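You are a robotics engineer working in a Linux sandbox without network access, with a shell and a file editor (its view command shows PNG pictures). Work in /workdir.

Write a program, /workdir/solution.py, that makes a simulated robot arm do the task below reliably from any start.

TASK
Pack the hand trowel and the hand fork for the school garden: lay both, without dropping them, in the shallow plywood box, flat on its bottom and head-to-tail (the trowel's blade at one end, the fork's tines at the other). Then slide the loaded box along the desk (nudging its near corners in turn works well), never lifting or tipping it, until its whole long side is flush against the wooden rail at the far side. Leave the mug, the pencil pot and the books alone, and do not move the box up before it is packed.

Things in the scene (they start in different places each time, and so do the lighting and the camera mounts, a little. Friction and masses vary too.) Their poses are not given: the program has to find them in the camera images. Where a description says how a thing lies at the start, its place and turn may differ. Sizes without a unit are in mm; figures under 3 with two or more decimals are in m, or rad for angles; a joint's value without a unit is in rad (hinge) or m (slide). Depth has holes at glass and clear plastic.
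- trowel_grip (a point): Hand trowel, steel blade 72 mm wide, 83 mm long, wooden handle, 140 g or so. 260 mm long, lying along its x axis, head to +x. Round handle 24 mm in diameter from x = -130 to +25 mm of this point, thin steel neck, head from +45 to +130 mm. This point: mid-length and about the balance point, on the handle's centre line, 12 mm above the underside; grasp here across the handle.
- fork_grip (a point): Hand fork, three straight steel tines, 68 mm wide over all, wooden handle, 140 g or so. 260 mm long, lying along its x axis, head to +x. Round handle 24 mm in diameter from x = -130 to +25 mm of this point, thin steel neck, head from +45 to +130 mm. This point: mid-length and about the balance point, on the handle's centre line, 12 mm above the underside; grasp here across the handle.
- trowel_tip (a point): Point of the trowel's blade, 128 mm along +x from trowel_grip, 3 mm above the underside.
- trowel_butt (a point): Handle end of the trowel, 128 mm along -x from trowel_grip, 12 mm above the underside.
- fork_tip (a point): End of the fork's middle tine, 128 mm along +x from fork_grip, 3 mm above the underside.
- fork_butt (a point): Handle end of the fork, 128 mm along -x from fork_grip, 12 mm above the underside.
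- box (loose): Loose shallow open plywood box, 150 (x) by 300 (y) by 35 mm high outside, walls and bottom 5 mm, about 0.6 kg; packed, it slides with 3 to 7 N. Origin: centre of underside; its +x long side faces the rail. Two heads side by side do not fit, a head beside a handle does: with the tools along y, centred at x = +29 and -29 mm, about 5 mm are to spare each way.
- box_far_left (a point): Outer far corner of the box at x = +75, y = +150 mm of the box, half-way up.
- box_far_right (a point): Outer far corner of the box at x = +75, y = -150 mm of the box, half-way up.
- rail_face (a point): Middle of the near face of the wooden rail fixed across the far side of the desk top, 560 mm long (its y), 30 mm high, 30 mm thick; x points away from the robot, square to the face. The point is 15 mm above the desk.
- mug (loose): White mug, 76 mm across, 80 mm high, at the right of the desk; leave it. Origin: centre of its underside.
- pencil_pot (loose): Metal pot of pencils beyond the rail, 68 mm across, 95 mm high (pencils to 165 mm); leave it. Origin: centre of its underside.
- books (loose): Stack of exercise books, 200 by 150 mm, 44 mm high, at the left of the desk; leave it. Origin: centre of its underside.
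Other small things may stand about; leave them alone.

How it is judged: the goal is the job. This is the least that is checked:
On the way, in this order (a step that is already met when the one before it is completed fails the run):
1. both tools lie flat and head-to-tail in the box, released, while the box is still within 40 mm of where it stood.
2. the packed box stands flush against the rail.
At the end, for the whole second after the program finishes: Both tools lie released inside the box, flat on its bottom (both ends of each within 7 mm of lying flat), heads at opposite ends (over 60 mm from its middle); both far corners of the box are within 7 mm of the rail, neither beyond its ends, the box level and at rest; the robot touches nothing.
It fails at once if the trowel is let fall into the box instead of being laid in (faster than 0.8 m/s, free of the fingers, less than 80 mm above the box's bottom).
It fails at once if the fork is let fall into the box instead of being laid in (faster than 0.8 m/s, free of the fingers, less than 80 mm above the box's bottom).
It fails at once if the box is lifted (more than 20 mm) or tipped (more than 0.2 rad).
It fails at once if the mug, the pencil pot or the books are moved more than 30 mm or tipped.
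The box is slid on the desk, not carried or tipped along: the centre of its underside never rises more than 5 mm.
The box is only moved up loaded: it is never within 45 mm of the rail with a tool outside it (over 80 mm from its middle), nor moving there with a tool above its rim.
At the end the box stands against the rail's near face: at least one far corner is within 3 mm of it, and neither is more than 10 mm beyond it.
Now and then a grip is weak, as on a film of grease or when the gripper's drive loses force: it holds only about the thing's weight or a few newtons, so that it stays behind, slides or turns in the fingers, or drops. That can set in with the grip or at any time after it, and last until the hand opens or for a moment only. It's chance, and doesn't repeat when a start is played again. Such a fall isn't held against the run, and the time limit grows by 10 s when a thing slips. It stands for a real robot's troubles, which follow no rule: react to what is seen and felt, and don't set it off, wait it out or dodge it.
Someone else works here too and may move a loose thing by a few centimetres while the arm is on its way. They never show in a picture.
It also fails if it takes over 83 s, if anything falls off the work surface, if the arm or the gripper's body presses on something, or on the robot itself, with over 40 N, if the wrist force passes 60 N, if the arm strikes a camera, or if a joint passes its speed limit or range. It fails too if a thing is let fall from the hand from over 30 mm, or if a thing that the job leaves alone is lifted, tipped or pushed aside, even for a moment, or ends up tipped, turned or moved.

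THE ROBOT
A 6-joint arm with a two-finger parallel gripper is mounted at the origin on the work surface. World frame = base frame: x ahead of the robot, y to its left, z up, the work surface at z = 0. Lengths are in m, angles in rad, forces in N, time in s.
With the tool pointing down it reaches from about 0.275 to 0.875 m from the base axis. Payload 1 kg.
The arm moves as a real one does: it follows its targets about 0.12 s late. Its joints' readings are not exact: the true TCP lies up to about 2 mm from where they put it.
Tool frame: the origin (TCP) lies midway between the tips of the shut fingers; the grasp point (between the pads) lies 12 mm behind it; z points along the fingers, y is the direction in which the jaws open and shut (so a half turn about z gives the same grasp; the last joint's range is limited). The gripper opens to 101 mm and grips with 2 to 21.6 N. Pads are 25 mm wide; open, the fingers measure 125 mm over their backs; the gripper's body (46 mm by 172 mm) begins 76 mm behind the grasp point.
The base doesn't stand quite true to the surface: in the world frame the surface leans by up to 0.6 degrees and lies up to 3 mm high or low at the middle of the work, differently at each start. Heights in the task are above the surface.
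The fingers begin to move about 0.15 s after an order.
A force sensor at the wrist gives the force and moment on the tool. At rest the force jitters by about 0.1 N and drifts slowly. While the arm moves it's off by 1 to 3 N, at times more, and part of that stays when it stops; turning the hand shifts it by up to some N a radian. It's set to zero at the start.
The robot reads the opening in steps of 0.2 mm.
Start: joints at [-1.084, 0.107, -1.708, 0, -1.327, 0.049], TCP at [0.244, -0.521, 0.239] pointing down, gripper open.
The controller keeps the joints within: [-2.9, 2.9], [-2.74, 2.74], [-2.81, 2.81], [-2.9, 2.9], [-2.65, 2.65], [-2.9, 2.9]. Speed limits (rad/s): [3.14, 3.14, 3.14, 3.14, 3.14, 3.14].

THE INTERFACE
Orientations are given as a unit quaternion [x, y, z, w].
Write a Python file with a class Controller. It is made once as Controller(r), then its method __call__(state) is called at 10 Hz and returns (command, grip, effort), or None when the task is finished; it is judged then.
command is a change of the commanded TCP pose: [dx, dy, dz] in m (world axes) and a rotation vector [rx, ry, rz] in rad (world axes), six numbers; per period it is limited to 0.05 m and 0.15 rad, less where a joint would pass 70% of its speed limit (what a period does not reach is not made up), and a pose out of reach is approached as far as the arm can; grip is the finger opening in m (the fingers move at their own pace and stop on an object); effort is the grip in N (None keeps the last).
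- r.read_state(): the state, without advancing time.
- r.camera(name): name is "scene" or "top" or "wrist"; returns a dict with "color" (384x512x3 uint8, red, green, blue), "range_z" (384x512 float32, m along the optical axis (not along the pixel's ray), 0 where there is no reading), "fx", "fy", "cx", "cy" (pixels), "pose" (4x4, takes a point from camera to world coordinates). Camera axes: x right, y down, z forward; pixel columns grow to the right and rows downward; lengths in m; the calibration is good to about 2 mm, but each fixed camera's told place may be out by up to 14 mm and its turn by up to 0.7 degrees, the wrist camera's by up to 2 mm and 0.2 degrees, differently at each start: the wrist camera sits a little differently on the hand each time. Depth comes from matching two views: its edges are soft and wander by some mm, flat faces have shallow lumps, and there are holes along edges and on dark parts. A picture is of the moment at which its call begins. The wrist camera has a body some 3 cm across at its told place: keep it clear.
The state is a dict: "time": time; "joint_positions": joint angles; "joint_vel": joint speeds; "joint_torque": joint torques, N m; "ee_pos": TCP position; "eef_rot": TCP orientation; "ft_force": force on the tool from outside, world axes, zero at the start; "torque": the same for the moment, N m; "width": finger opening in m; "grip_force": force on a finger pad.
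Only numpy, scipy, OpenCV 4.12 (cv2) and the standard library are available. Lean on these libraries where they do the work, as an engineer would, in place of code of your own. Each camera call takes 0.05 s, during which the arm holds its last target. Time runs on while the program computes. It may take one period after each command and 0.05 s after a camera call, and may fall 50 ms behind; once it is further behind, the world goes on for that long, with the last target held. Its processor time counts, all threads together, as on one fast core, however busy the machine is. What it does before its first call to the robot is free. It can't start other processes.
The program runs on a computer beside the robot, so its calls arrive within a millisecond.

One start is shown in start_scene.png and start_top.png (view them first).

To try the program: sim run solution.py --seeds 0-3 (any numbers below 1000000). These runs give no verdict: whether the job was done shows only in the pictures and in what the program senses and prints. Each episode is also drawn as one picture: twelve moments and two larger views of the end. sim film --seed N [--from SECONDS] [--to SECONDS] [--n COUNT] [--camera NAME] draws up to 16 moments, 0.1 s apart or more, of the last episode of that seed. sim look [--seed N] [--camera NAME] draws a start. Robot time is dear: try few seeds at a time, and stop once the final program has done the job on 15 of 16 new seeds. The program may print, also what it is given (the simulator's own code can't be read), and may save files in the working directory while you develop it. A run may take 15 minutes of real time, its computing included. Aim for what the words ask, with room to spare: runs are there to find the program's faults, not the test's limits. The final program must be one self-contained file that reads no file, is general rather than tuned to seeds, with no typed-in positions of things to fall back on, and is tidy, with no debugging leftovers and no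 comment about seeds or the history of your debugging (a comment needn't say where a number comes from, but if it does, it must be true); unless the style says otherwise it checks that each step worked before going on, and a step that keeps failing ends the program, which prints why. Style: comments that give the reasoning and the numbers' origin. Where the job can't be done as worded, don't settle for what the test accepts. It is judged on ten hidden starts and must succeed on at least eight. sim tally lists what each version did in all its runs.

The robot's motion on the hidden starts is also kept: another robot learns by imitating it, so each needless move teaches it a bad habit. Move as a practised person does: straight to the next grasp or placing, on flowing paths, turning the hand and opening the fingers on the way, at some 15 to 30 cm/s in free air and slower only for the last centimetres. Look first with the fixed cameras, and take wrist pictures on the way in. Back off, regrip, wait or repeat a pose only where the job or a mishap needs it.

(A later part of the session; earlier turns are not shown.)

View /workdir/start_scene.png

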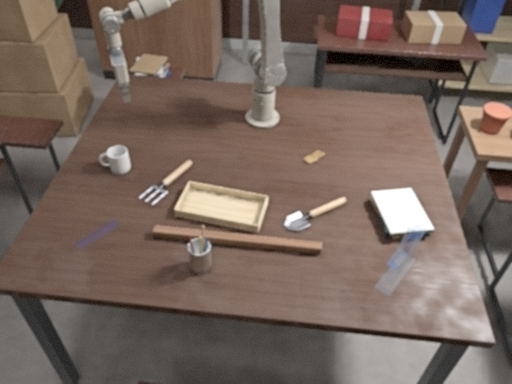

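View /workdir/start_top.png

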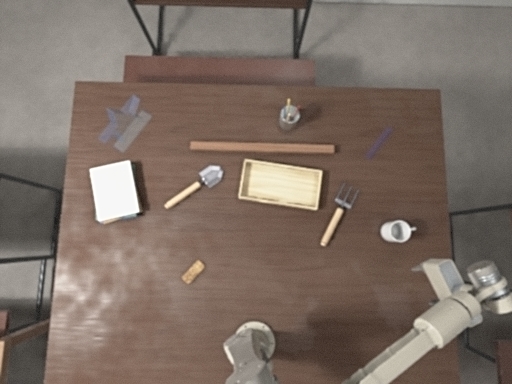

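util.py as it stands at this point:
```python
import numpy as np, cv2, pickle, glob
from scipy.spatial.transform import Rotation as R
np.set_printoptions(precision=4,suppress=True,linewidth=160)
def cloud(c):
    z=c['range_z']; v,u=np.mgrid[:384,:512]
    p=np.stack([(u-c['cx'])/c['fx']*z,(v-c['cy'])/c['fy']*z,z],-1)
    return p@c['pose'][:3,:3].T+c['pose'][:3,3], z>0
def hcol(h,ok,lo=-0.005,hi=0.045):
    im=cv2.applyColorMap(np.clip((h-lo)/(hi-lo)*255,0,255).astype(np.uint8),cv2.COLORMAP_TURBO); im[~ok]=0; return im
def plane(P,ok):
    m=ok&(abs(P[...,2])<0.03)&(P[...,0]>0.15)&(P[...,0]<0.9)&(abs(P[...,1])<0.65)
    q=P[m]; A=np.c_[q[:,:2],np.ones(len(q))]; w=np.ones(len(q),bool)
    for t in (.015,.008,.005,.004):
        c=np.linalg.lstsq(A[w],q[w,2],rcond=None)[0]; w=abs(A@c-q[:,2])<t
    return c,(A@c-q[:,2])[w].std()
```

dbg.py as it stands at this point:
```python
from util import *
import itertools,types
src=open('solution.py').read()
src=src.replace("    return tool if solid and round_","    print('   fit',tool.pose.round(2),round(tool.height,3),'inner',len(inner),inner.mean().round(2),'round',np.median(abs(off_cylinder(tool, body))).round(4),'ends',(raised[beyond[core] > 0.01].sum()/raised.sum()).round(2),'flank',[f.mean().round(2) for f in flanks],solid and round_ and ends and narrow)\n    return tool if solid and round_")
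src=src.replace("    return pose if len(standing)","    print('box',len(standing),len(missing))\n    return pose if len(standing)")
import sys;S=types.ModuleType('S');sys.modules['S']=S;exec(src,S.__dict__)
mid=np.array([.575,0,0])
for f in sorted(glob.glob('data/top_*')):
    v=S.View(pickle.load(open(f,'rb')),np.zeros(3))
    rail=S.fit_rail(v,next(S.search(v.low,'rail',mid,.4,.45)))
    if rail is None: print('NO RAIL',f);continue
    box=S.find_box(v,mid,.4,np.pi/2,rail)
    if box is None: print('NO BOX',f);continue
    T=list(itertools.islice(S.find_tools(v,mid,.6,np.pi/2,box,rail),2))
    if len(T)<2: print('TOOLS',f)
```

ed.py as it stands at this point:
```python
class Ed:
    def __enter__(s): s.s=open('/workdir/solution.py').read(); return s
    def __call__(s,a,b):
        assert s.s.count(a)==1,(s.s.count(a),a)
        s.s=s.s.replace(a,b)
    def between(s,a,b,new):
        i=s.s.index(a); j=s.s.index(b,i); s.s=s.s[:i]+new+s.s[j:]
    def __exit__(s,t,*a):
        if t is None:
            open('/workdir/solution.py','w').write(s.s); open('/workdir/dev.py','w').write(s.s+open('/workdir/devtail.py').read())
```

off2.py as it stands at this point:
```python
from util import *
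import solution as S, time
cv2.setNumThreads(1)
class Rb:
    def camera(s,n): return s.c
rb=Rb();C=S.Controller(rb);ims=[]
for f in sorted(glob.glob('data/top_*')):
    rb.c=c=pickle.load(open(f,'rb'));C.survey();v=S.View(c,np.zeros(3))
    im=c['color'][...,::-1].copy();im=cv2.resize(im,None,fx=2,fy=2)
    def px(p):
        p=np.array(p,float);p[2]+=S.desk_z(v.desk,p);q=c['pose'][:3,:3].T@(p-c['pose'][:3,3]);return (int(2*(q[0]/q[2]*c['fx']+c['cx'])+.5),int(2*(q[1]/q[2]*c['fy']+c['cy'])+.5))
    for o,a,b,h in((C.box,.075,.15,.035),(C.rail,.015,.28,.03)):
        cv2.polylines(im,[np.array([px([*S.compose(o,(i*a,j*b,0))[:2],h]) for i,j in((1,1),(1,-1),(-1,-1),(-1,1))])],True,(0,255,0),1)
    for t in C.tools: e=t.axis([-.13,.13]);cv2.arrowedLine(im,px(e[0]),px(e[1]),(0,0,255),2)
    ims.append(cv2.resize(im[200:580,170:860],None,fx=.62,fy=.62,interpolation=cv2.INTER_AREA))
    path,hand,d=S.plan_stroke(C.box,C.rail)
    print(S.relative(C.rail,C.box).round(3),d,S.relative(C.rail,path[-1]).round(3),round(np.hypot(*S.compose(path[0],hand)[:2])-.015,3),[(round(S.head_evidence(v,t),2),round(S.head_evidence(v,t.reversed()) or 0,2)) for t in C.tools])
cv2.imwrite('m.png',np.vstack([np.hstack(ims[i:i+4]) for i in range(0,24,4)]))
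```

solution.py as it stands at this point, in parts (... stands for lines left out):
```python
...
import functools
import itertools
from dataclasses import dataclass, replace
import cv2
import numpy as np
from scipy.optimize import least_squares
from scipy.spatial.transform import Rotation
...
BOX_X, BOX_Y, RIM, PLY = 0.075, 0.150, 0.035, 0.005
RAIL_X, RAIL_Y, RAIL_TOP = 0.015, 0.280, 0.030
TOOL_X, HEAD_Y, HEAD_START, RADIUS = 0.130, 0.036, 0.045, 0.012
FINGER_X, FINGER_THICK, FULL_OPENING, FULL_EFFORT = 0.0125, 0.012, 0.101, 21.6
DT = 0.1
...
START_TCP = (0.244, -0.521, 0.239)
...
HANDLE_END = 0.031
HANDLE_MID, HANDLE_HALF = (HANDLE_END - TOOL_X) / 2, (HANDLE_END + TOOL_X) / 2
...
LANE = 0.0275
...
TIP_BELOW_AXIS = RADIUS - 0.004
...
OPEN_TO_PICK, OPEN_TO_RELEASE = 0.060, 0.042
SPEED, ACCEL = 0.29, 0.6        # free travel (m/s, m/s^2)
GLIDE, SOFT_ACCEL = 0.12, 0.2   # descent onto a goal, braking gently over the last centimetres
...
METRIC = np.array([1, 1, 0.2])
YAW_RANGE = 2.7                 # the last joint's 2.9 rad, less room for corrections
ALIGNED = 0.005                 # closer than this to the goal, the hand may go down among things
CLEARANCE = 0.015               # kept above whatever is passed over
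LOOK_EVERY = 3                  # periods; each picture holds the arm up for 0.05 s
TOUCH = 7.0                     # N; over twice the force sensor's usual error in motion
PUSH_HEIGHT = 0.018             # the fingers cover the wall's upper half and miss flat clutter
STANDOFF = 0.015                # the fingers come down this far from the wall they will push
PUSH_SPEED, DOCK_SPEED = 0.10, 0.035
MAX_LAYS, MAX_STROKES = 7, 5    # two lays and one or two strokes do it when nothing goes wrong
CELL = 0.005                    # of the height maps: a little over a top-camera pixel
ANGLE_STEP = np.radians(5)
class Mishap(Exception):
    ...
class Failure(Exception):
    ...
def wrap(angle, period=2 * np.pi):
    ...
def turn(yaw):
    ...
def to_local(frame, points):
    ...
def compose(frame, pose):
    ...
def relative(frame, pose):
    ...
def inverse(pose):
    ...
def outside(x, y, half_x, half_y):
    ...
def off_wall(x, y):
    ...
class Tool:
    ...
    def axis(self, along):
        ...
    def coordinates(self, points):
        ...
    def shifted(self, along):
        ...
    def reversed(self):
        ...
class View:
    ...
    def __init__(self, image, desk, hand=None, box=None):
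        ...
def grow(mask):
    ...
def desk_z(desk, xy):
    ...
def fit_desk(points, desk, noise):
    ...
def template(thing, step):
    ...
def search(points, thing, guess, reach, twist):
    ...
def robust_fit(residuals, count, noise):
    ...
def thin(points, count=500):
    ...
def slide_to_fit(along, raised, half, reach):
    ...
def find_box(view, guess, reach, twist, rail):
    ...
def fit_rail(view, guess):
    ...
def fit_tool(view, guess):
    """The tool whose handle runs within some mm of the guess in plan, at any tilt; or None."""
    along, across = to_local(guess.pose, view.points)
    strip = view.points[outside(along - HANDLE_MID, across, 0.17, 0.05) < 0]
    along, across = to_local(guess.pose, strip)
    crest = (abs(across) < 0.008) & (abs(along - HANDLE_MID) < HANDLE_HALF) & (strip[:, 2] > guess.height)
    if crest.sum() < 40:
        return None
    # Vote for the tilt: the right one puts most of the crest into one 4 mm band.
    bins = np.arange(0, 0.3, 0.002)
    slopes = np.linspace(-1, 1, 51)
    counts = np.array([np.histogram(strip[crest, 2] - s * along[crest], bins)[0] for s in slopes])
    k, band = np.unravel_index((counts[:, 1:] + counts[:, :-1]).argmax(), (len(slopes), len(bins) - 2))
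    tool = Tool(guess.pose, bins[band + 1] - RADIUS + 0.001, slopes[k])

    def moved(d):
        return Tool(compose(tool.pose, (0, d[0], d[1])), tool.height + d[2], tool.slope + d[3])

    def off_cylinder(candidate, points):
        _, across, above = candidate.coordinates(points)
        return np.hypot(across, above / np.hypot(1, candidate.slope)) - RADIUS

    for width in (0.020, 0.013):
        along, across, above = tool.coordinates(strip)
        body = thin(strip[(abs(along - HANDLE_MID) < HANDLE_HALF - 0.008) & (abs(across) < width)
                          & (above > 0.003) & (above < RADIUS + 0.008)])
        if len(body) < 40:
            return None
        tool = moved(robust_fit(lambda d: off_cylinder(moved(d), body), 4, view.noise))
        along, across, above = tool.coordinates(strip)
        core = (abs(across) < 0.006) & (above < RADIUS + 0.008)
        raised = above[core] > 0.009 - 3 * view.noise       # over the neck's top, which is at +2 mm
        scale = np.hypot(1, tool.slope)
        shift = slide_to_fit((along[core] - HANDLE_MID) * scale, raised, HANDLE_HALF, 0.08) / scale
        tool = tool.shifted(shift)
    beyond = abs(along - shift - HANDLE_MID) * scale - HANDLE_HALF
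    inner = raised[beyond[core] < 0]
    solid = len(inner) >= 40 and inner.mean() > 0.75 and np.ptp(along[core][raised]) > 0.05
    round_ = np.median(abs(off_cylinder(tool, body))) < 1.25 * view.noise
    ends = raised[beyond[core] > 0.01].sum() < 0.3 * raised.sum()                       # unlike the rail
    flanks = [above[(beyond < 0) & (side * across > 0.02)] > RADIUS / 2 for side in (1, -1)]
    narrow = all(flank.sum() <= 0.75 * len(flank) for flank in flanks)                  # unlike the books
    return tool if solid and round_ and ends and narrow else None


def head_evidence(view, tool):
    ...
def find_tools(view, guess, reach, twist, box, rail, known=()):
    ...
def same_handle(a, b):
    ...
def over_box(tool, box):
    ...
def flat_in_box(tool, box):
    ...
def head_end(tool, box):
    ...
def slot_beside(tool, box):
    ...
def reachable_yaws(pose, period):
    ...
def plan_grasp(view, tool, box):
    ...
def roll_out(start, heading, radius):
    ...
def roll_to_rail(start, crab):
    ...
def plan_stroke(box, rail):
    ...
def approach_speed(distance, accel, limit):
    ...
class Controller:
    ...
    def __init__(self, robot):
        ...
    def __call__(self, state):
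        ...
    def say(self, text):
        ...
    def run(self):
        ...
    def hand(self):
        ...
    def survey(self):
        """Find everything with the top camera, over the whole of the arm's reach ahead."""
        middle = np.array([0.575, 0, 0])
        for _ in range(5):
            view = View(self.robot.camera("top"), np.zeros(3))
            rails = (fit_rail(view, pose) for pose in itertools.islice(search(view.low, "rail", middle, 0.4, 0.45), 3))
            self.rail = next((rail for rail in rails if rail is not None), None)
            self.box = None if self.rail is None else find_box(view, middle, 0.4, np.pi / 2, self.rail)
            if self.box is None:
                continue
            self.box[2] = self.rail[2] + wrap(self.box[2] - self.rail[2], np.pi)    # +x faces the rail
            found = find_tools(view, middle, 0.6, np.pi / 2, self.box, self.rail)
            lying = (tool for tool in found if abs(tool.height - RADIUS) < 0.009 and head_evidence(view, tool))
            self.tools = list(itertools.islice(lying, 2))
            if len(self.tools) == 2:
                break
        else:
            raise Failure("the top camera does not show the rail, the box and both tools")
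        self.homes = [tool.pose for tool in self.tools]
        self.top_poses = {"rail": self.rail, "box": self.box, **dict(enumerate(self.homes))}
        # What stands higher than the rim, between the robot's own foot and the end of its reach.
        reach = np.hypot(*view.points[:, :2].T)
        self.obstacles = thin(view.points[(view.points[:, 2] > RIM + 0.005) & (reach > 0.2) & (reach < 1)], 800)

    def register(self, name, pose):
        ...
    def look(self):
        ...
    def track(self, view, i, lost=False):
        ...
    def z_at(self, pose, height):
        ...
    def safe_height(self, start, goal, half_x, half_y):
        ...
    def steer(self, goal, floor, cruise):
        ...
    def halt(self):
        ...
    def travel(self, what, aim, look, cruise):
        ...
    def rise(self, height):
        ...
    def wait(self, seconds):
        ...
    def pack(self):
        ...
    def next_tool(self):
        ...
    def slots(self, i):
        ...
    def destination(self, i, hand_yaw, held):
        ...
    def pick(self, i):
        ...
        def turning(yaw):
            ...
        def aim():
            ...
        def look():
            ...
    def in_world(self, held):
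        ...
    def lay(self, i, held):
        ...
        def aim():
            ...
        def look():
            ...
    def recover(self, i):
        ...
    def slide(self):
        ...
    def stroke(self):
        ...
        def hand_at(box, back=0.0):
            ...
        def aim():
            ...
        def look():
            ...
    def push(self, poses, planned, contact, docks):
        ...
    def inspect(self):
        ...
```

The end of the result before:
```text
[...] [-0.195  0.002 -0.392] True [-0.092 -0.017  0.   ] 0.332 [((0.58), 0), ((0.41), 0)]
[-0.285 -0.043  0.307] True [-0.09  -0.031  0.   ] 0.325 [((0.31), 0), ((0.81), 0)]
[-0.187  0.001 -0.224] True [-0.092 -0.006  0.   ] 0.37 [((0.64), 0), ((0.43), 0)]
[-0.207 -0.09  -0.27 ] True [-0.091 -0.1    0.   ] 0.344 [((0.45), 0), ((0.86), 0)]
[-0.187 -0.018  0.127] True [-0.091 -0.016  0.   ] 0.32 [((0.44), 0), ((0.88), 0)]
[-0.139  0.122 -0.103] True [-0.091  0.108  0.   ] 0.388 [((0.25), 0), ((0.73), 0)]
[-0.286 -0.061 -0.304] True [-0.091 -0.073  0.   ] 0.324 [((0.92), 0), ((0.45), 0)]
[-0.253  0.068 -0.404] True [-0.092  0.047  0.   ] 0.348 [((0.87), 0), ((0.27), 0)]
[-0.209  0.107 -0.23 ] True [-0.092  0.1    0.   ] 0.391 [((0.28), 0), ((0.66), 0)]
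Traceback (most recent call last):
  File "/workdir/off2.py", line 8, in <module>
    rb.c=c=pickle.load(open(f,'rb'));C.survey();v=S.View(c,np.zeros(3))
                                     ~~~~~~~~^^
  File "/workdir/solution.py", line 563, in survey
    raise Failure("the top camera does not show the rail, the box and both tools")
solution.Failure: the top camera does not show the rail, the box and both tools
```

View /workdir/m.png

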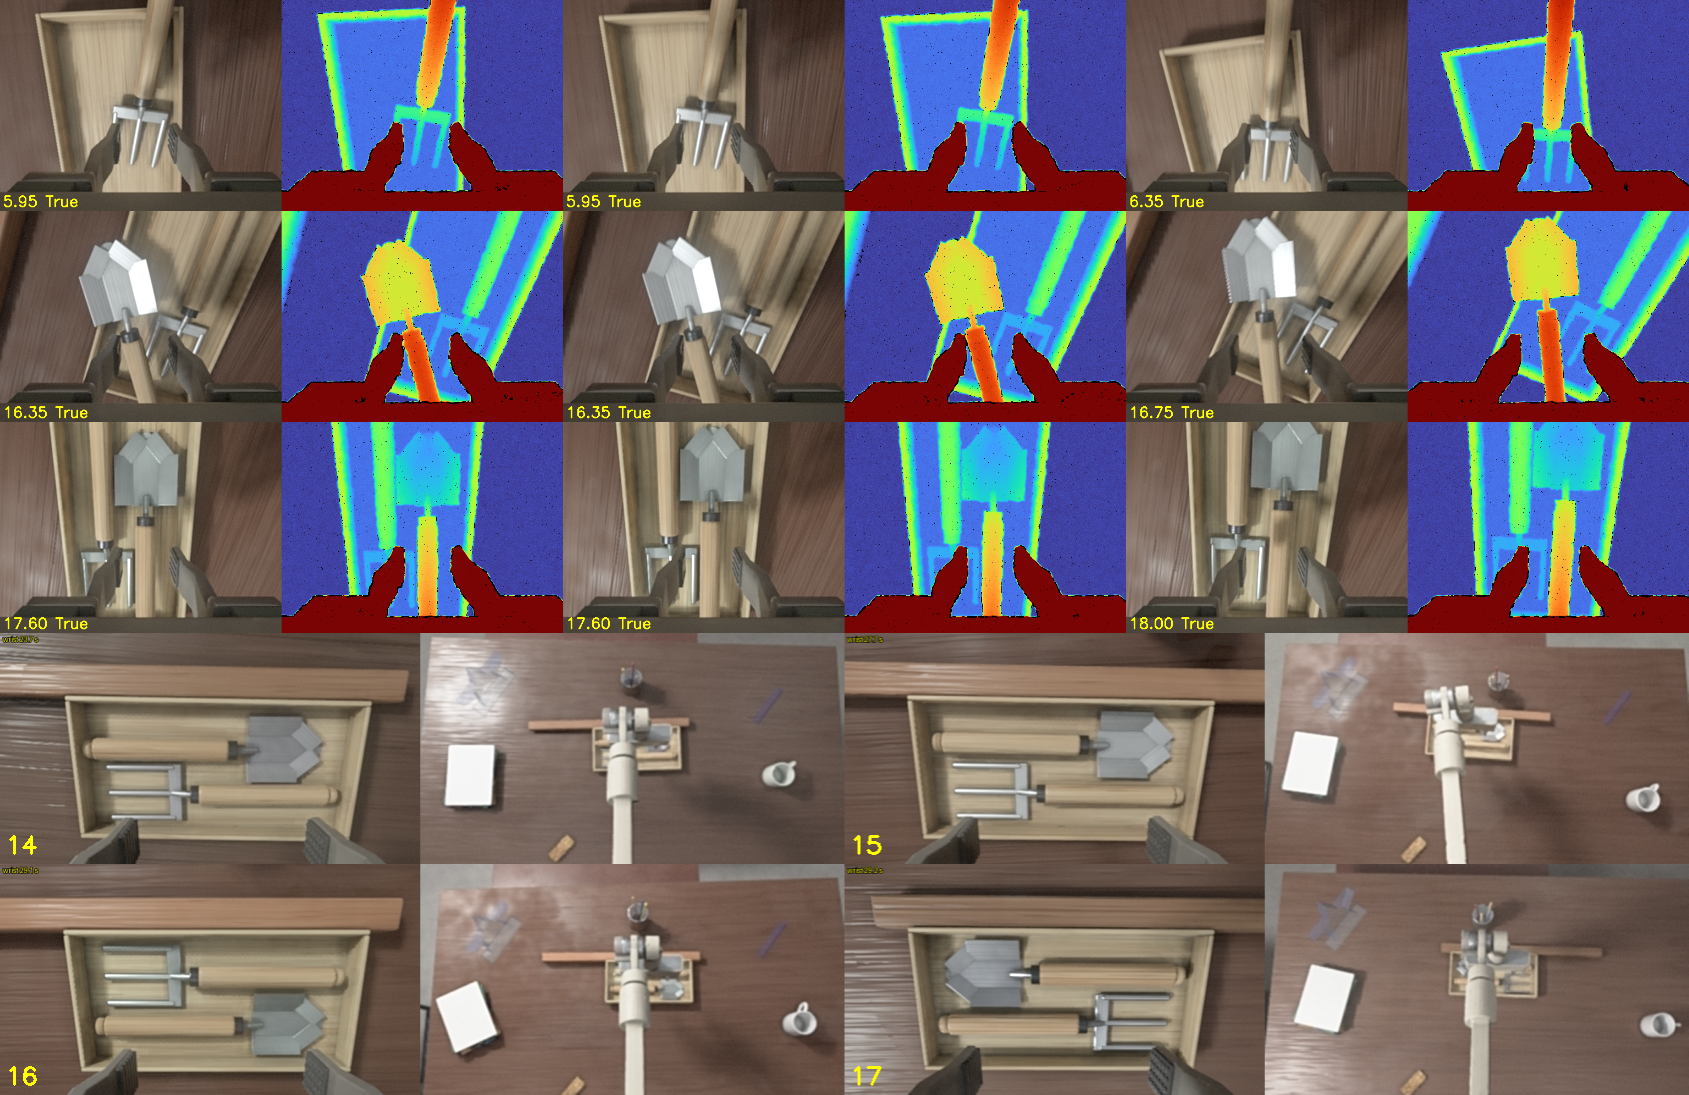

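```bash
cd /workdir; cat > dbg2.py <<'E'
from util import *
import solution as S, itertools
v=S.View(pickle.load(open('data/top_8673167154.pkl','rb')),np.zeros(3))
m=next(S.search(v.points,'handle',np.array([.48,-.29,0]),.05,.5));print(m)
x,y=S.to_local(m,v.points);k=(abs(x)<.11)&(abs(y)<.024)
G=np.full((56,13),np.nan);G[np.rint(x[k]/.004+27.5).astype(int).clip(0,55),np.rint(y[k]/.004+6).astype(int)]=v.points[k,2]*1000
for r in G.T: print(''.join('  .' if np.isnan(a) else '%3d'%a for a in r))
E
python3 dbg2.py; python3 dbg.py 2>&1 | grep -B5 TOOLS
```

```text
[ 0.445  -0.295   0.0873]
  .  .  .  0  .  0  . -5 -5 -3 -1  0  2 -1  2  0  5  8  .  .  0  0  2  .  4  .  .  .  0  3  .  .  4  6  5  .  .  .  4  0  .  .  .  . -3  .  0  3  .  .  2  4  5  .  .  1
  2  0  0  0 -1  1 -3  .  0 -3 -3  0  0  3  3  3  5  4  3  6  .  1  3  0  2  5  4  0  .  .  7  7  6  4  3  5  2  5  3  3  .  2 -1  0  .  1  2  3  0  1  5  1  7  7  3  .
 -6  0  0 -2 -4 -1  0 -1  0  1  1  .  .  .  4  8  6  9  7  7  7  1  . -1  5  1  3  8  7  6  .  7  .  6  9  4  9  5  .  .  8  8  6  5  4  2  .  .  3  3  0  2  4  3  2  5
 -2  .  0 -6 -1  0 -2  1  5  1  2  9  7  8  .  . 11  .  . 15  7  .  8  8  6  5  9  7  9 12 10 13 14  . 10  . 16  9  8 10  9  .  . 14 10  8  5  6  3  4  6  9 10  4  1  6
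 -3  2 -1 -2 -3  0  5  3  5  6  9 11 15 17 16 13  . 16 16 15 13  9  9  .  . 13 11 15 17 14 18 12 21 17  . 16  . 19 14 21 14 14 14  .  . 15  9 10  .  9  3  8  6  4  3  2
 -3 -3 -3 -3 -4 -1  2  7 14 16 13 15 17 22 17 18 19 22 20  . 17  . 14 19 15  .  .  .  . 21 22 21 20 20 19 23 19  . 21 18 20 21 19 19 17 18 20 16 13 11  4  9  5  5  .  5
  . -4  0 -2  .  3  0 11  . 17 18  . 21 25 19 21 23 27 21 23 20 22 23 24 24 20 21 26 23  .  . 25 26 22 24 22 22 23 18 20 22 19 23 18 18  . 22 16 12 10  8  7  7  9  6  .
  . -6  0 -3 -3  .  2 11 17 19  . 23 24 25 22 19 24 24 25 21 19 24 23 23 25 23 24  . 26 25 28 27 24 25 19 19 25 22 20 11 18 20 20 18 16 23 16 16 14  9  7  9  8  8  4  .
  .  0 -1 -4 -1 -4  0  5  6 14 21 20 20 19 22 23 22 26 24  . 20 19 19 26 28 27 28 28 29 27 26 25 25 20 25  . 22 17 12  9 15 13 12  9  5  5  3  3 13  0 -3 11  7  6  3  .
  . -3  0 -2  0 -2  0  4  1  9 14 15 16 14 15 18 10 10 12 24 19 24 22 24 26 22 22 22 29 22 23 21 21 21 10 21 14 13  3  4  1  2  5  9  2  1  2  1 -1  .  8  3  4  1  1  .
  . -3  1  2  0 -1 -3  2  0  0  0  1 -1  3  .  2 -2  2  0  0  7  0  6  5 12 23  9 16 14  9 11 16 17  8  6 -2  1  0  6 -3  0  4  3 -3 -1  3  1 -1  0  4  1  4  3  0  3  .
  1 -2  0  0  1  0  0 -4 -5 -4  0 -2 -6 -5  4 -2  0 -1  0 -1  0  .  3  4  5  6 -1  1  2  1  8  4  1  2  0  0 -1 -1  . -3 -2 -2  0 -2  4  1  0  0  0  5  4  .  .  1  0 -1
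 -1 -2  0  .  .  .  .  0 -2 -3 -2  .  .  .  .  . -1 -1  0  2  0  3  .  .  6  .  .  2 -1  2  1  3  .  4  .  0  0 -1  0  .  . -3  . -3  0 -4 -3  0  0  .  3  5  .  .  1  0
   fit [ 0.92  0.02 -0.51] 0.106 inner 61 0.34 round 0.0021 ends 0.3 flank [np.float64(0.0), np.float64(0.22)] False
   fit [0.95 0.09 0.21] -0.014 inner 44 0.57 round 0.0025 ends 0.35 flank [np.float64(0.26), np.float64(0.61)] False
   fit [0.11 0.09 0.91] -0.017 inner 116 0.96 round 0.0022 ends 0.05 flank [np.float64(0.92), np.float64(0.54)] False
   fit [ 0.43 -0.67 -1.6 ] -0.031 inner 62 0.63 round 0.0026 ends 0.3 flank [np.float64(0.76), np.float64(0.47)] False
   fit [0.95 0.16 0.45] -0.014 inner 115 0.98 round 0.002 ends 0.13 flank [np.float64(0.89), np.float64(0.94)] False
TOOLS data/top_8673167154.pkl
```

```bash
cd /workdir; python3 - <<'E'
from ed import Ed
with Ed() as rep:
    rep("    solid = len(inner) >= 40 and inner.mean() > 0.75 and np.ptp(along[core][raised]) > 0.05\n",
        "    share = 0.75 if view.close else 0.55    # from afar its edges wander by half its width\n    solid = len(inner) >= 40 and inner.mean() > share and np.ptp(along[core][raised]) > 0.05\n")
    rep("tool = moved(robust_fit(lambda d: off_cylinder(moved(d), body), 4, view.noise))","tool = moved(robust_fit(lambda d: off_cylinder(moved(d), body), 4, 2 * view.noise))")
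    rep('''            lying = (tool for tool in found if abs(tool.height - RADIUS) < 0.009 and head_evidence(view, tool))
''','''            lying = (tool for tool in found
                     if abs(tool.height - RADIUS) < 0.009 and (head_evidence(view, tool) or 0) > 0.03)
''')
E
python3 dbg.py 2>&1| sed 's/np.float64//g' | grep -e True -e TOOLS | sed 's/.*inner//' | sort -k2 -n | head -4;  python3 off2.py | sed 's/np.float64//g' | tail -12
```

View /workdir/m.png

```text
 155 0.78 round 0.0018 ends 0.01 flank [(0.0), (0.0)] True
 141 0.84 round 0.0017 ends 0.0 flank [(0.0), (0.0)] True
 154 0.84 round 0.0017 ends 0.0 flank [(0.0), (0.0)] True
 148 0.91 round 0.0015 ends 0.0 flank [(0.0), (0.0)] True
[-0.209  0.107 -0.23 ] True [-0.092  0.1    0.   ] 0.391 [((0.28), 0), ((0.66), 0)]
[-0.149  0.092 -0.141] True [-0.092  0.089  0.   ] 0.452 [((0.33), 0), ((0.53), 0)]
[-0.165 -0.179  0.064] False [-0.165 -0.095  0.   ] 0.574 [((0.8), 0), ((0.43), 0)]
[-0.224 -0.13  -0.209] True [-0.091 -0.102  0.   ] 0.334 [((0.68), 0), ((0.48), 0)]
[-0.293 -0.013  0.436] True [-0.091  0.012  0.   ] 0.315 [((0.28), 0), ((0.9), 0)]
[-0.265 -0.001  0.214] True [-0.092  0.005  0.   ] 0.361 [((0.83), 0), ((0.2), 0)]
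[-0.214 -0.018 -0.334] True [-0.092 -0.033  0.   ] 0.365 [((0.53), 0), ((0.91), 0)]
[-0.135  0.01  -0.015] True [-0.091  0.01   0.   ] 0.499 [((0.77), 0), ((0.29), 0)]
[-0.2   -0.185 -0.455] False [-0.172 -0.094 -0.135] 0.425 [((0.63), 0), ((0.19), 0)]
[-0.14   0.117 -0.023] True [-0.091  0.104  0.   ] 0.425 [((0.7), 0), ((0.31), 0)]
[-0.13  -0.109 -0.085] True [-0.091 -0.1    0.   ] 0.369 [((0.77), 0), ((0.54), 0)]
[-0.238 -0.172 -0.291] False [-0.225 -0.095 -0.031] 0.496 [((0.49), 0), ((0.8), 0)]
```

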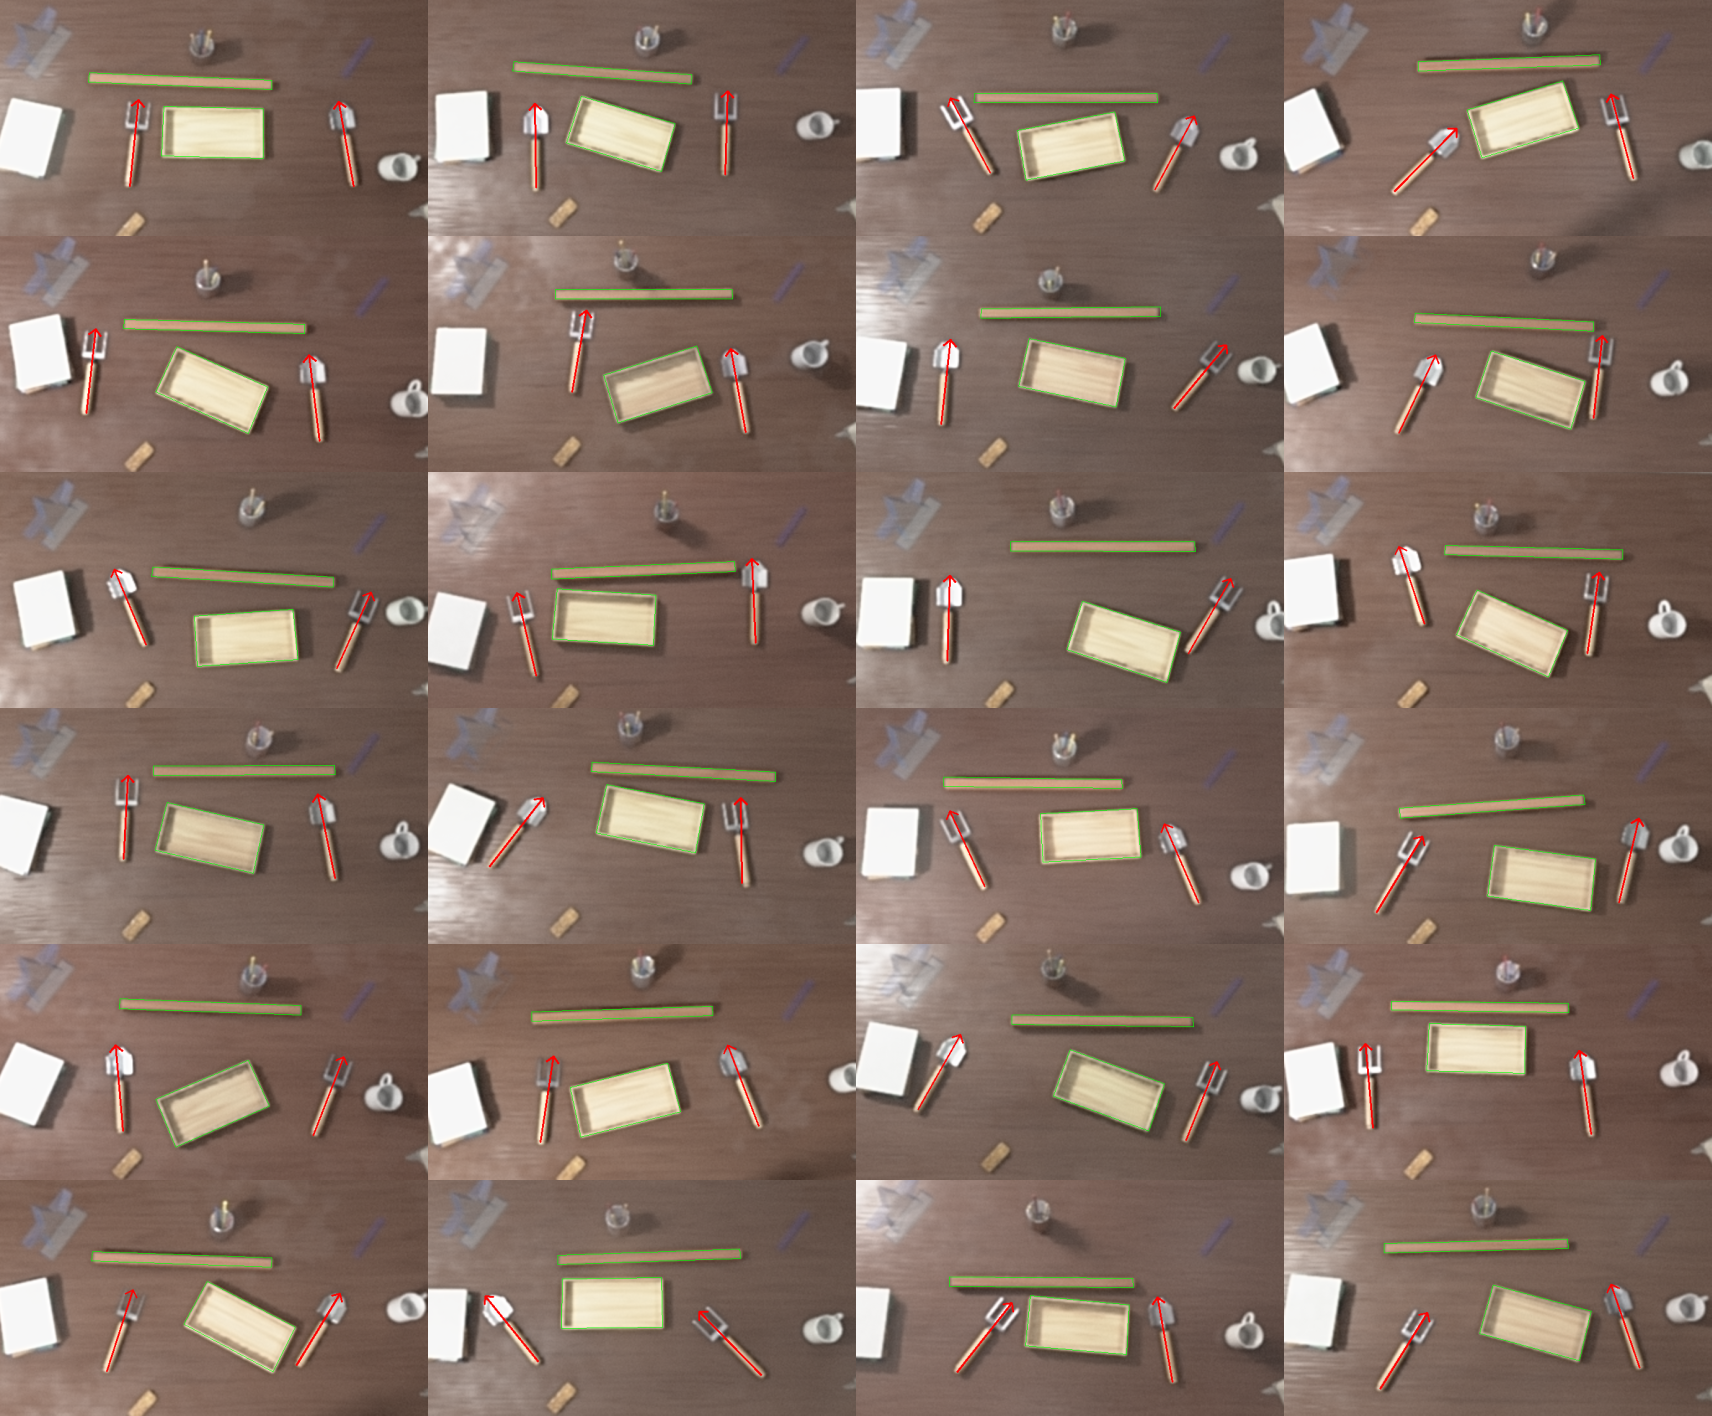

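```bash
cd /workdir; rm data/run_82* data/run_83*; python3 - <<'E'
from ed import Ed
with Ed() as rep:
    rep('''            lying = (tool for tool in found
                     if abs(tool.height - RADIUS) < 0.009 and (head_evidence(view, tool) or 0) > 0.03)
''','''            lying = (tool for tool in found if abs(tool.height - RADIUS) < 0.009)
''')
E
cat > inject2.py <<'E'

_Dev = Controller
_plan = plan_grasp
_turns = [0]
def plan_grasp(view, tool, box):
    o, w = _plan(view, tool, box)
    return (-0.055, w) if _turns[0] in (0, 2) else (o, w)
class Controller(_Dev):
    """Grasps off balance and weakens the grip: from lift-off the first time, over the box the second."""
    weak = held = False
    def __call__(s, st):
        out = super().__call__(st)
        if out is None: return None
        if s.opening == 0 and st['grip_force'] > 1: s.held = True
        if s.held and s.opening > 0: s.held = s.weak = False; _turns[0] += 1
        if s.held and not s.weak and (_turns[0] == 0 and st['ee_pos'][2] > 0.03 or _turns[0] == 2 and np.hypot(*(st['ee_pos'][:2] - s.box[:2])) < 0.2):
            s.weak = True; s.say('INJECT weak')
        return out[0], out[1], 2.0 if s.weak else out[2]
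E
cat dev.py inject2.py > devi.py; sim run dev.py --seeds 27,30,40,50 ; sim run devi.py --seeds 35
```

```text
seed 27: ran (24.18 s, 0.13 s of it while the program computed)
  peaks (forces smoothed over 0.04 s; joint_speed as a share of its limit): {'wrist_N': 18.86, 'joint_speed': 0.42}; upsets: ['trowel was moved 32 mm at 7.6 s']
  printed:
     10.8 s  the tool slipped out of the fingers; trying again
     16.8 s  both tools lie flat and head-to-tail in the box
     22.8 s  far corners -1.4 and -1.2 mm from the rail, 35 mm within its ends
     22.8 s  done
    run_8855933136.pkl
    tools in box [([0.0282, -0.0001, 1.5687], 0.0162, -0.002), ([-0.0274, 0.0032, -1.5732], 0.0163, 0.002)] {0: [-0.011, 0.006], 'box': [-0.007, 0.005], 1: [-0.032, 0.023]}
seed 30: ran (21.36 s, 0.11 s of it while the program computed)
  peaks (forces smoothed over 0.04 s; joint_speed as a share of its limit): {'wrist_N': 15.04, 'joint_speed': 0.46}
  printed:
     14.9 s  both tools lie flat and head-to-tail in the box
     20.0 s  far corners -0.9 and -1.0 mm from the rail, 19 mm within its ends
     20.0 s  done
    run_8853628768.pkl
    tools in box [([-0.0269, 0.0006, 1.5778], 0.0165, -0.001), ([0.0284, 0.0026, -1.5693], 0.0167, -0.001)] {1: [0.005, 0.003], 'box': [0.01, 0.007], 0: [0.014, 0.007]}
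seed 40: ran (25.63 s, 0.13 s of it while the program computed)
  peaks (forces smoothed over 0.04 s; joint_speed as a share of its limit): {'wrist_N': 18.15, 'joint_speed': 0.49}
  printed:
     14.5 s  both tools lie flat and head-to-tail in the box
     24.2 s  far corners -1.2 and -1.6 mm from the rail, 34 mm within its ends
     24.2 s  done
    run_8859031750.pkl
    tools in box [([0.0276, 0.0006, -1.5739], 0.0167, -0.0), ([-0.0276, -0.002, 1.5703], 0.0167, 0.003)] {0: [0.018, 0.008], 'box': [0.017, 0.01], 1: [0.017, 0.01]}
seed 50: ran (22.39 s, 0.14 s of it while the program computed)
  peaks (forces smoothed over 0.04 s; joint_speed as a share of its limit): {'wrist_N': 15.46, 'joint_speed': 0.46}
  printed:
     14.7 s  both tools lie flat and head-to-tail in the box
     21.0 s  far corners -0.7 and -1.0 mm from the rail, 42 mm within its ends
     21.0 s  done
    run_8851522693.pkl
    tools in box [([-0.0263, 0.0013, -1.5748], 0.0168, -0.001), ([0.028, -0.0016, 1.5696], 0.0167, -0.001)] {1: [0.012, 0.016], 'box': [0.011, 0.015], 0: [0.017, 0.011]}
seed 27 drawn, picture: /workdir/pics/film_50_27.png
seed 30 drawn, picture: /workdir/pics/film_50_30.png
seed 40 drawn, picture: /workdir/pics/film_50_40.png
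seed 50 drawn, picture: /workdir/pics/film_50_50.png
4 run
seed 35: ran (25.17 s, 0.12 s of it while the program computed)
  peaks (forces smoothed over 0.04 s; joint_speed as a share of its limit): {'wrist_N': 16.11, 'joint_speed': 0.35}; upsets: ['trowel was moved 22 mm at 0.6 s']
  printed:
      3.3 s  the tool slipped out of the fingers; trying again
     15.3 s  INJECT weak
     17.8 s  both tools lie flat and head-to-tail in the box
     23.8 s  far corners 0.5 and -1.5 mm from the rail, 26 mm within its ends
     23.8 s  done
    run_8909524105.pkl
    tools in box [([0.025, 0.0012, 1.5273], 0.0166, 0.0), ([-0.032, 0.0002, -1.5551], 0.0164, 0.001)] {0: [0.002, -0.024], 'box': [0.001, 0.001], 1: [0.004, 0.002]}
seed 35 drawn, picture: /workdir/pics/film_51_35.png
1 run
```

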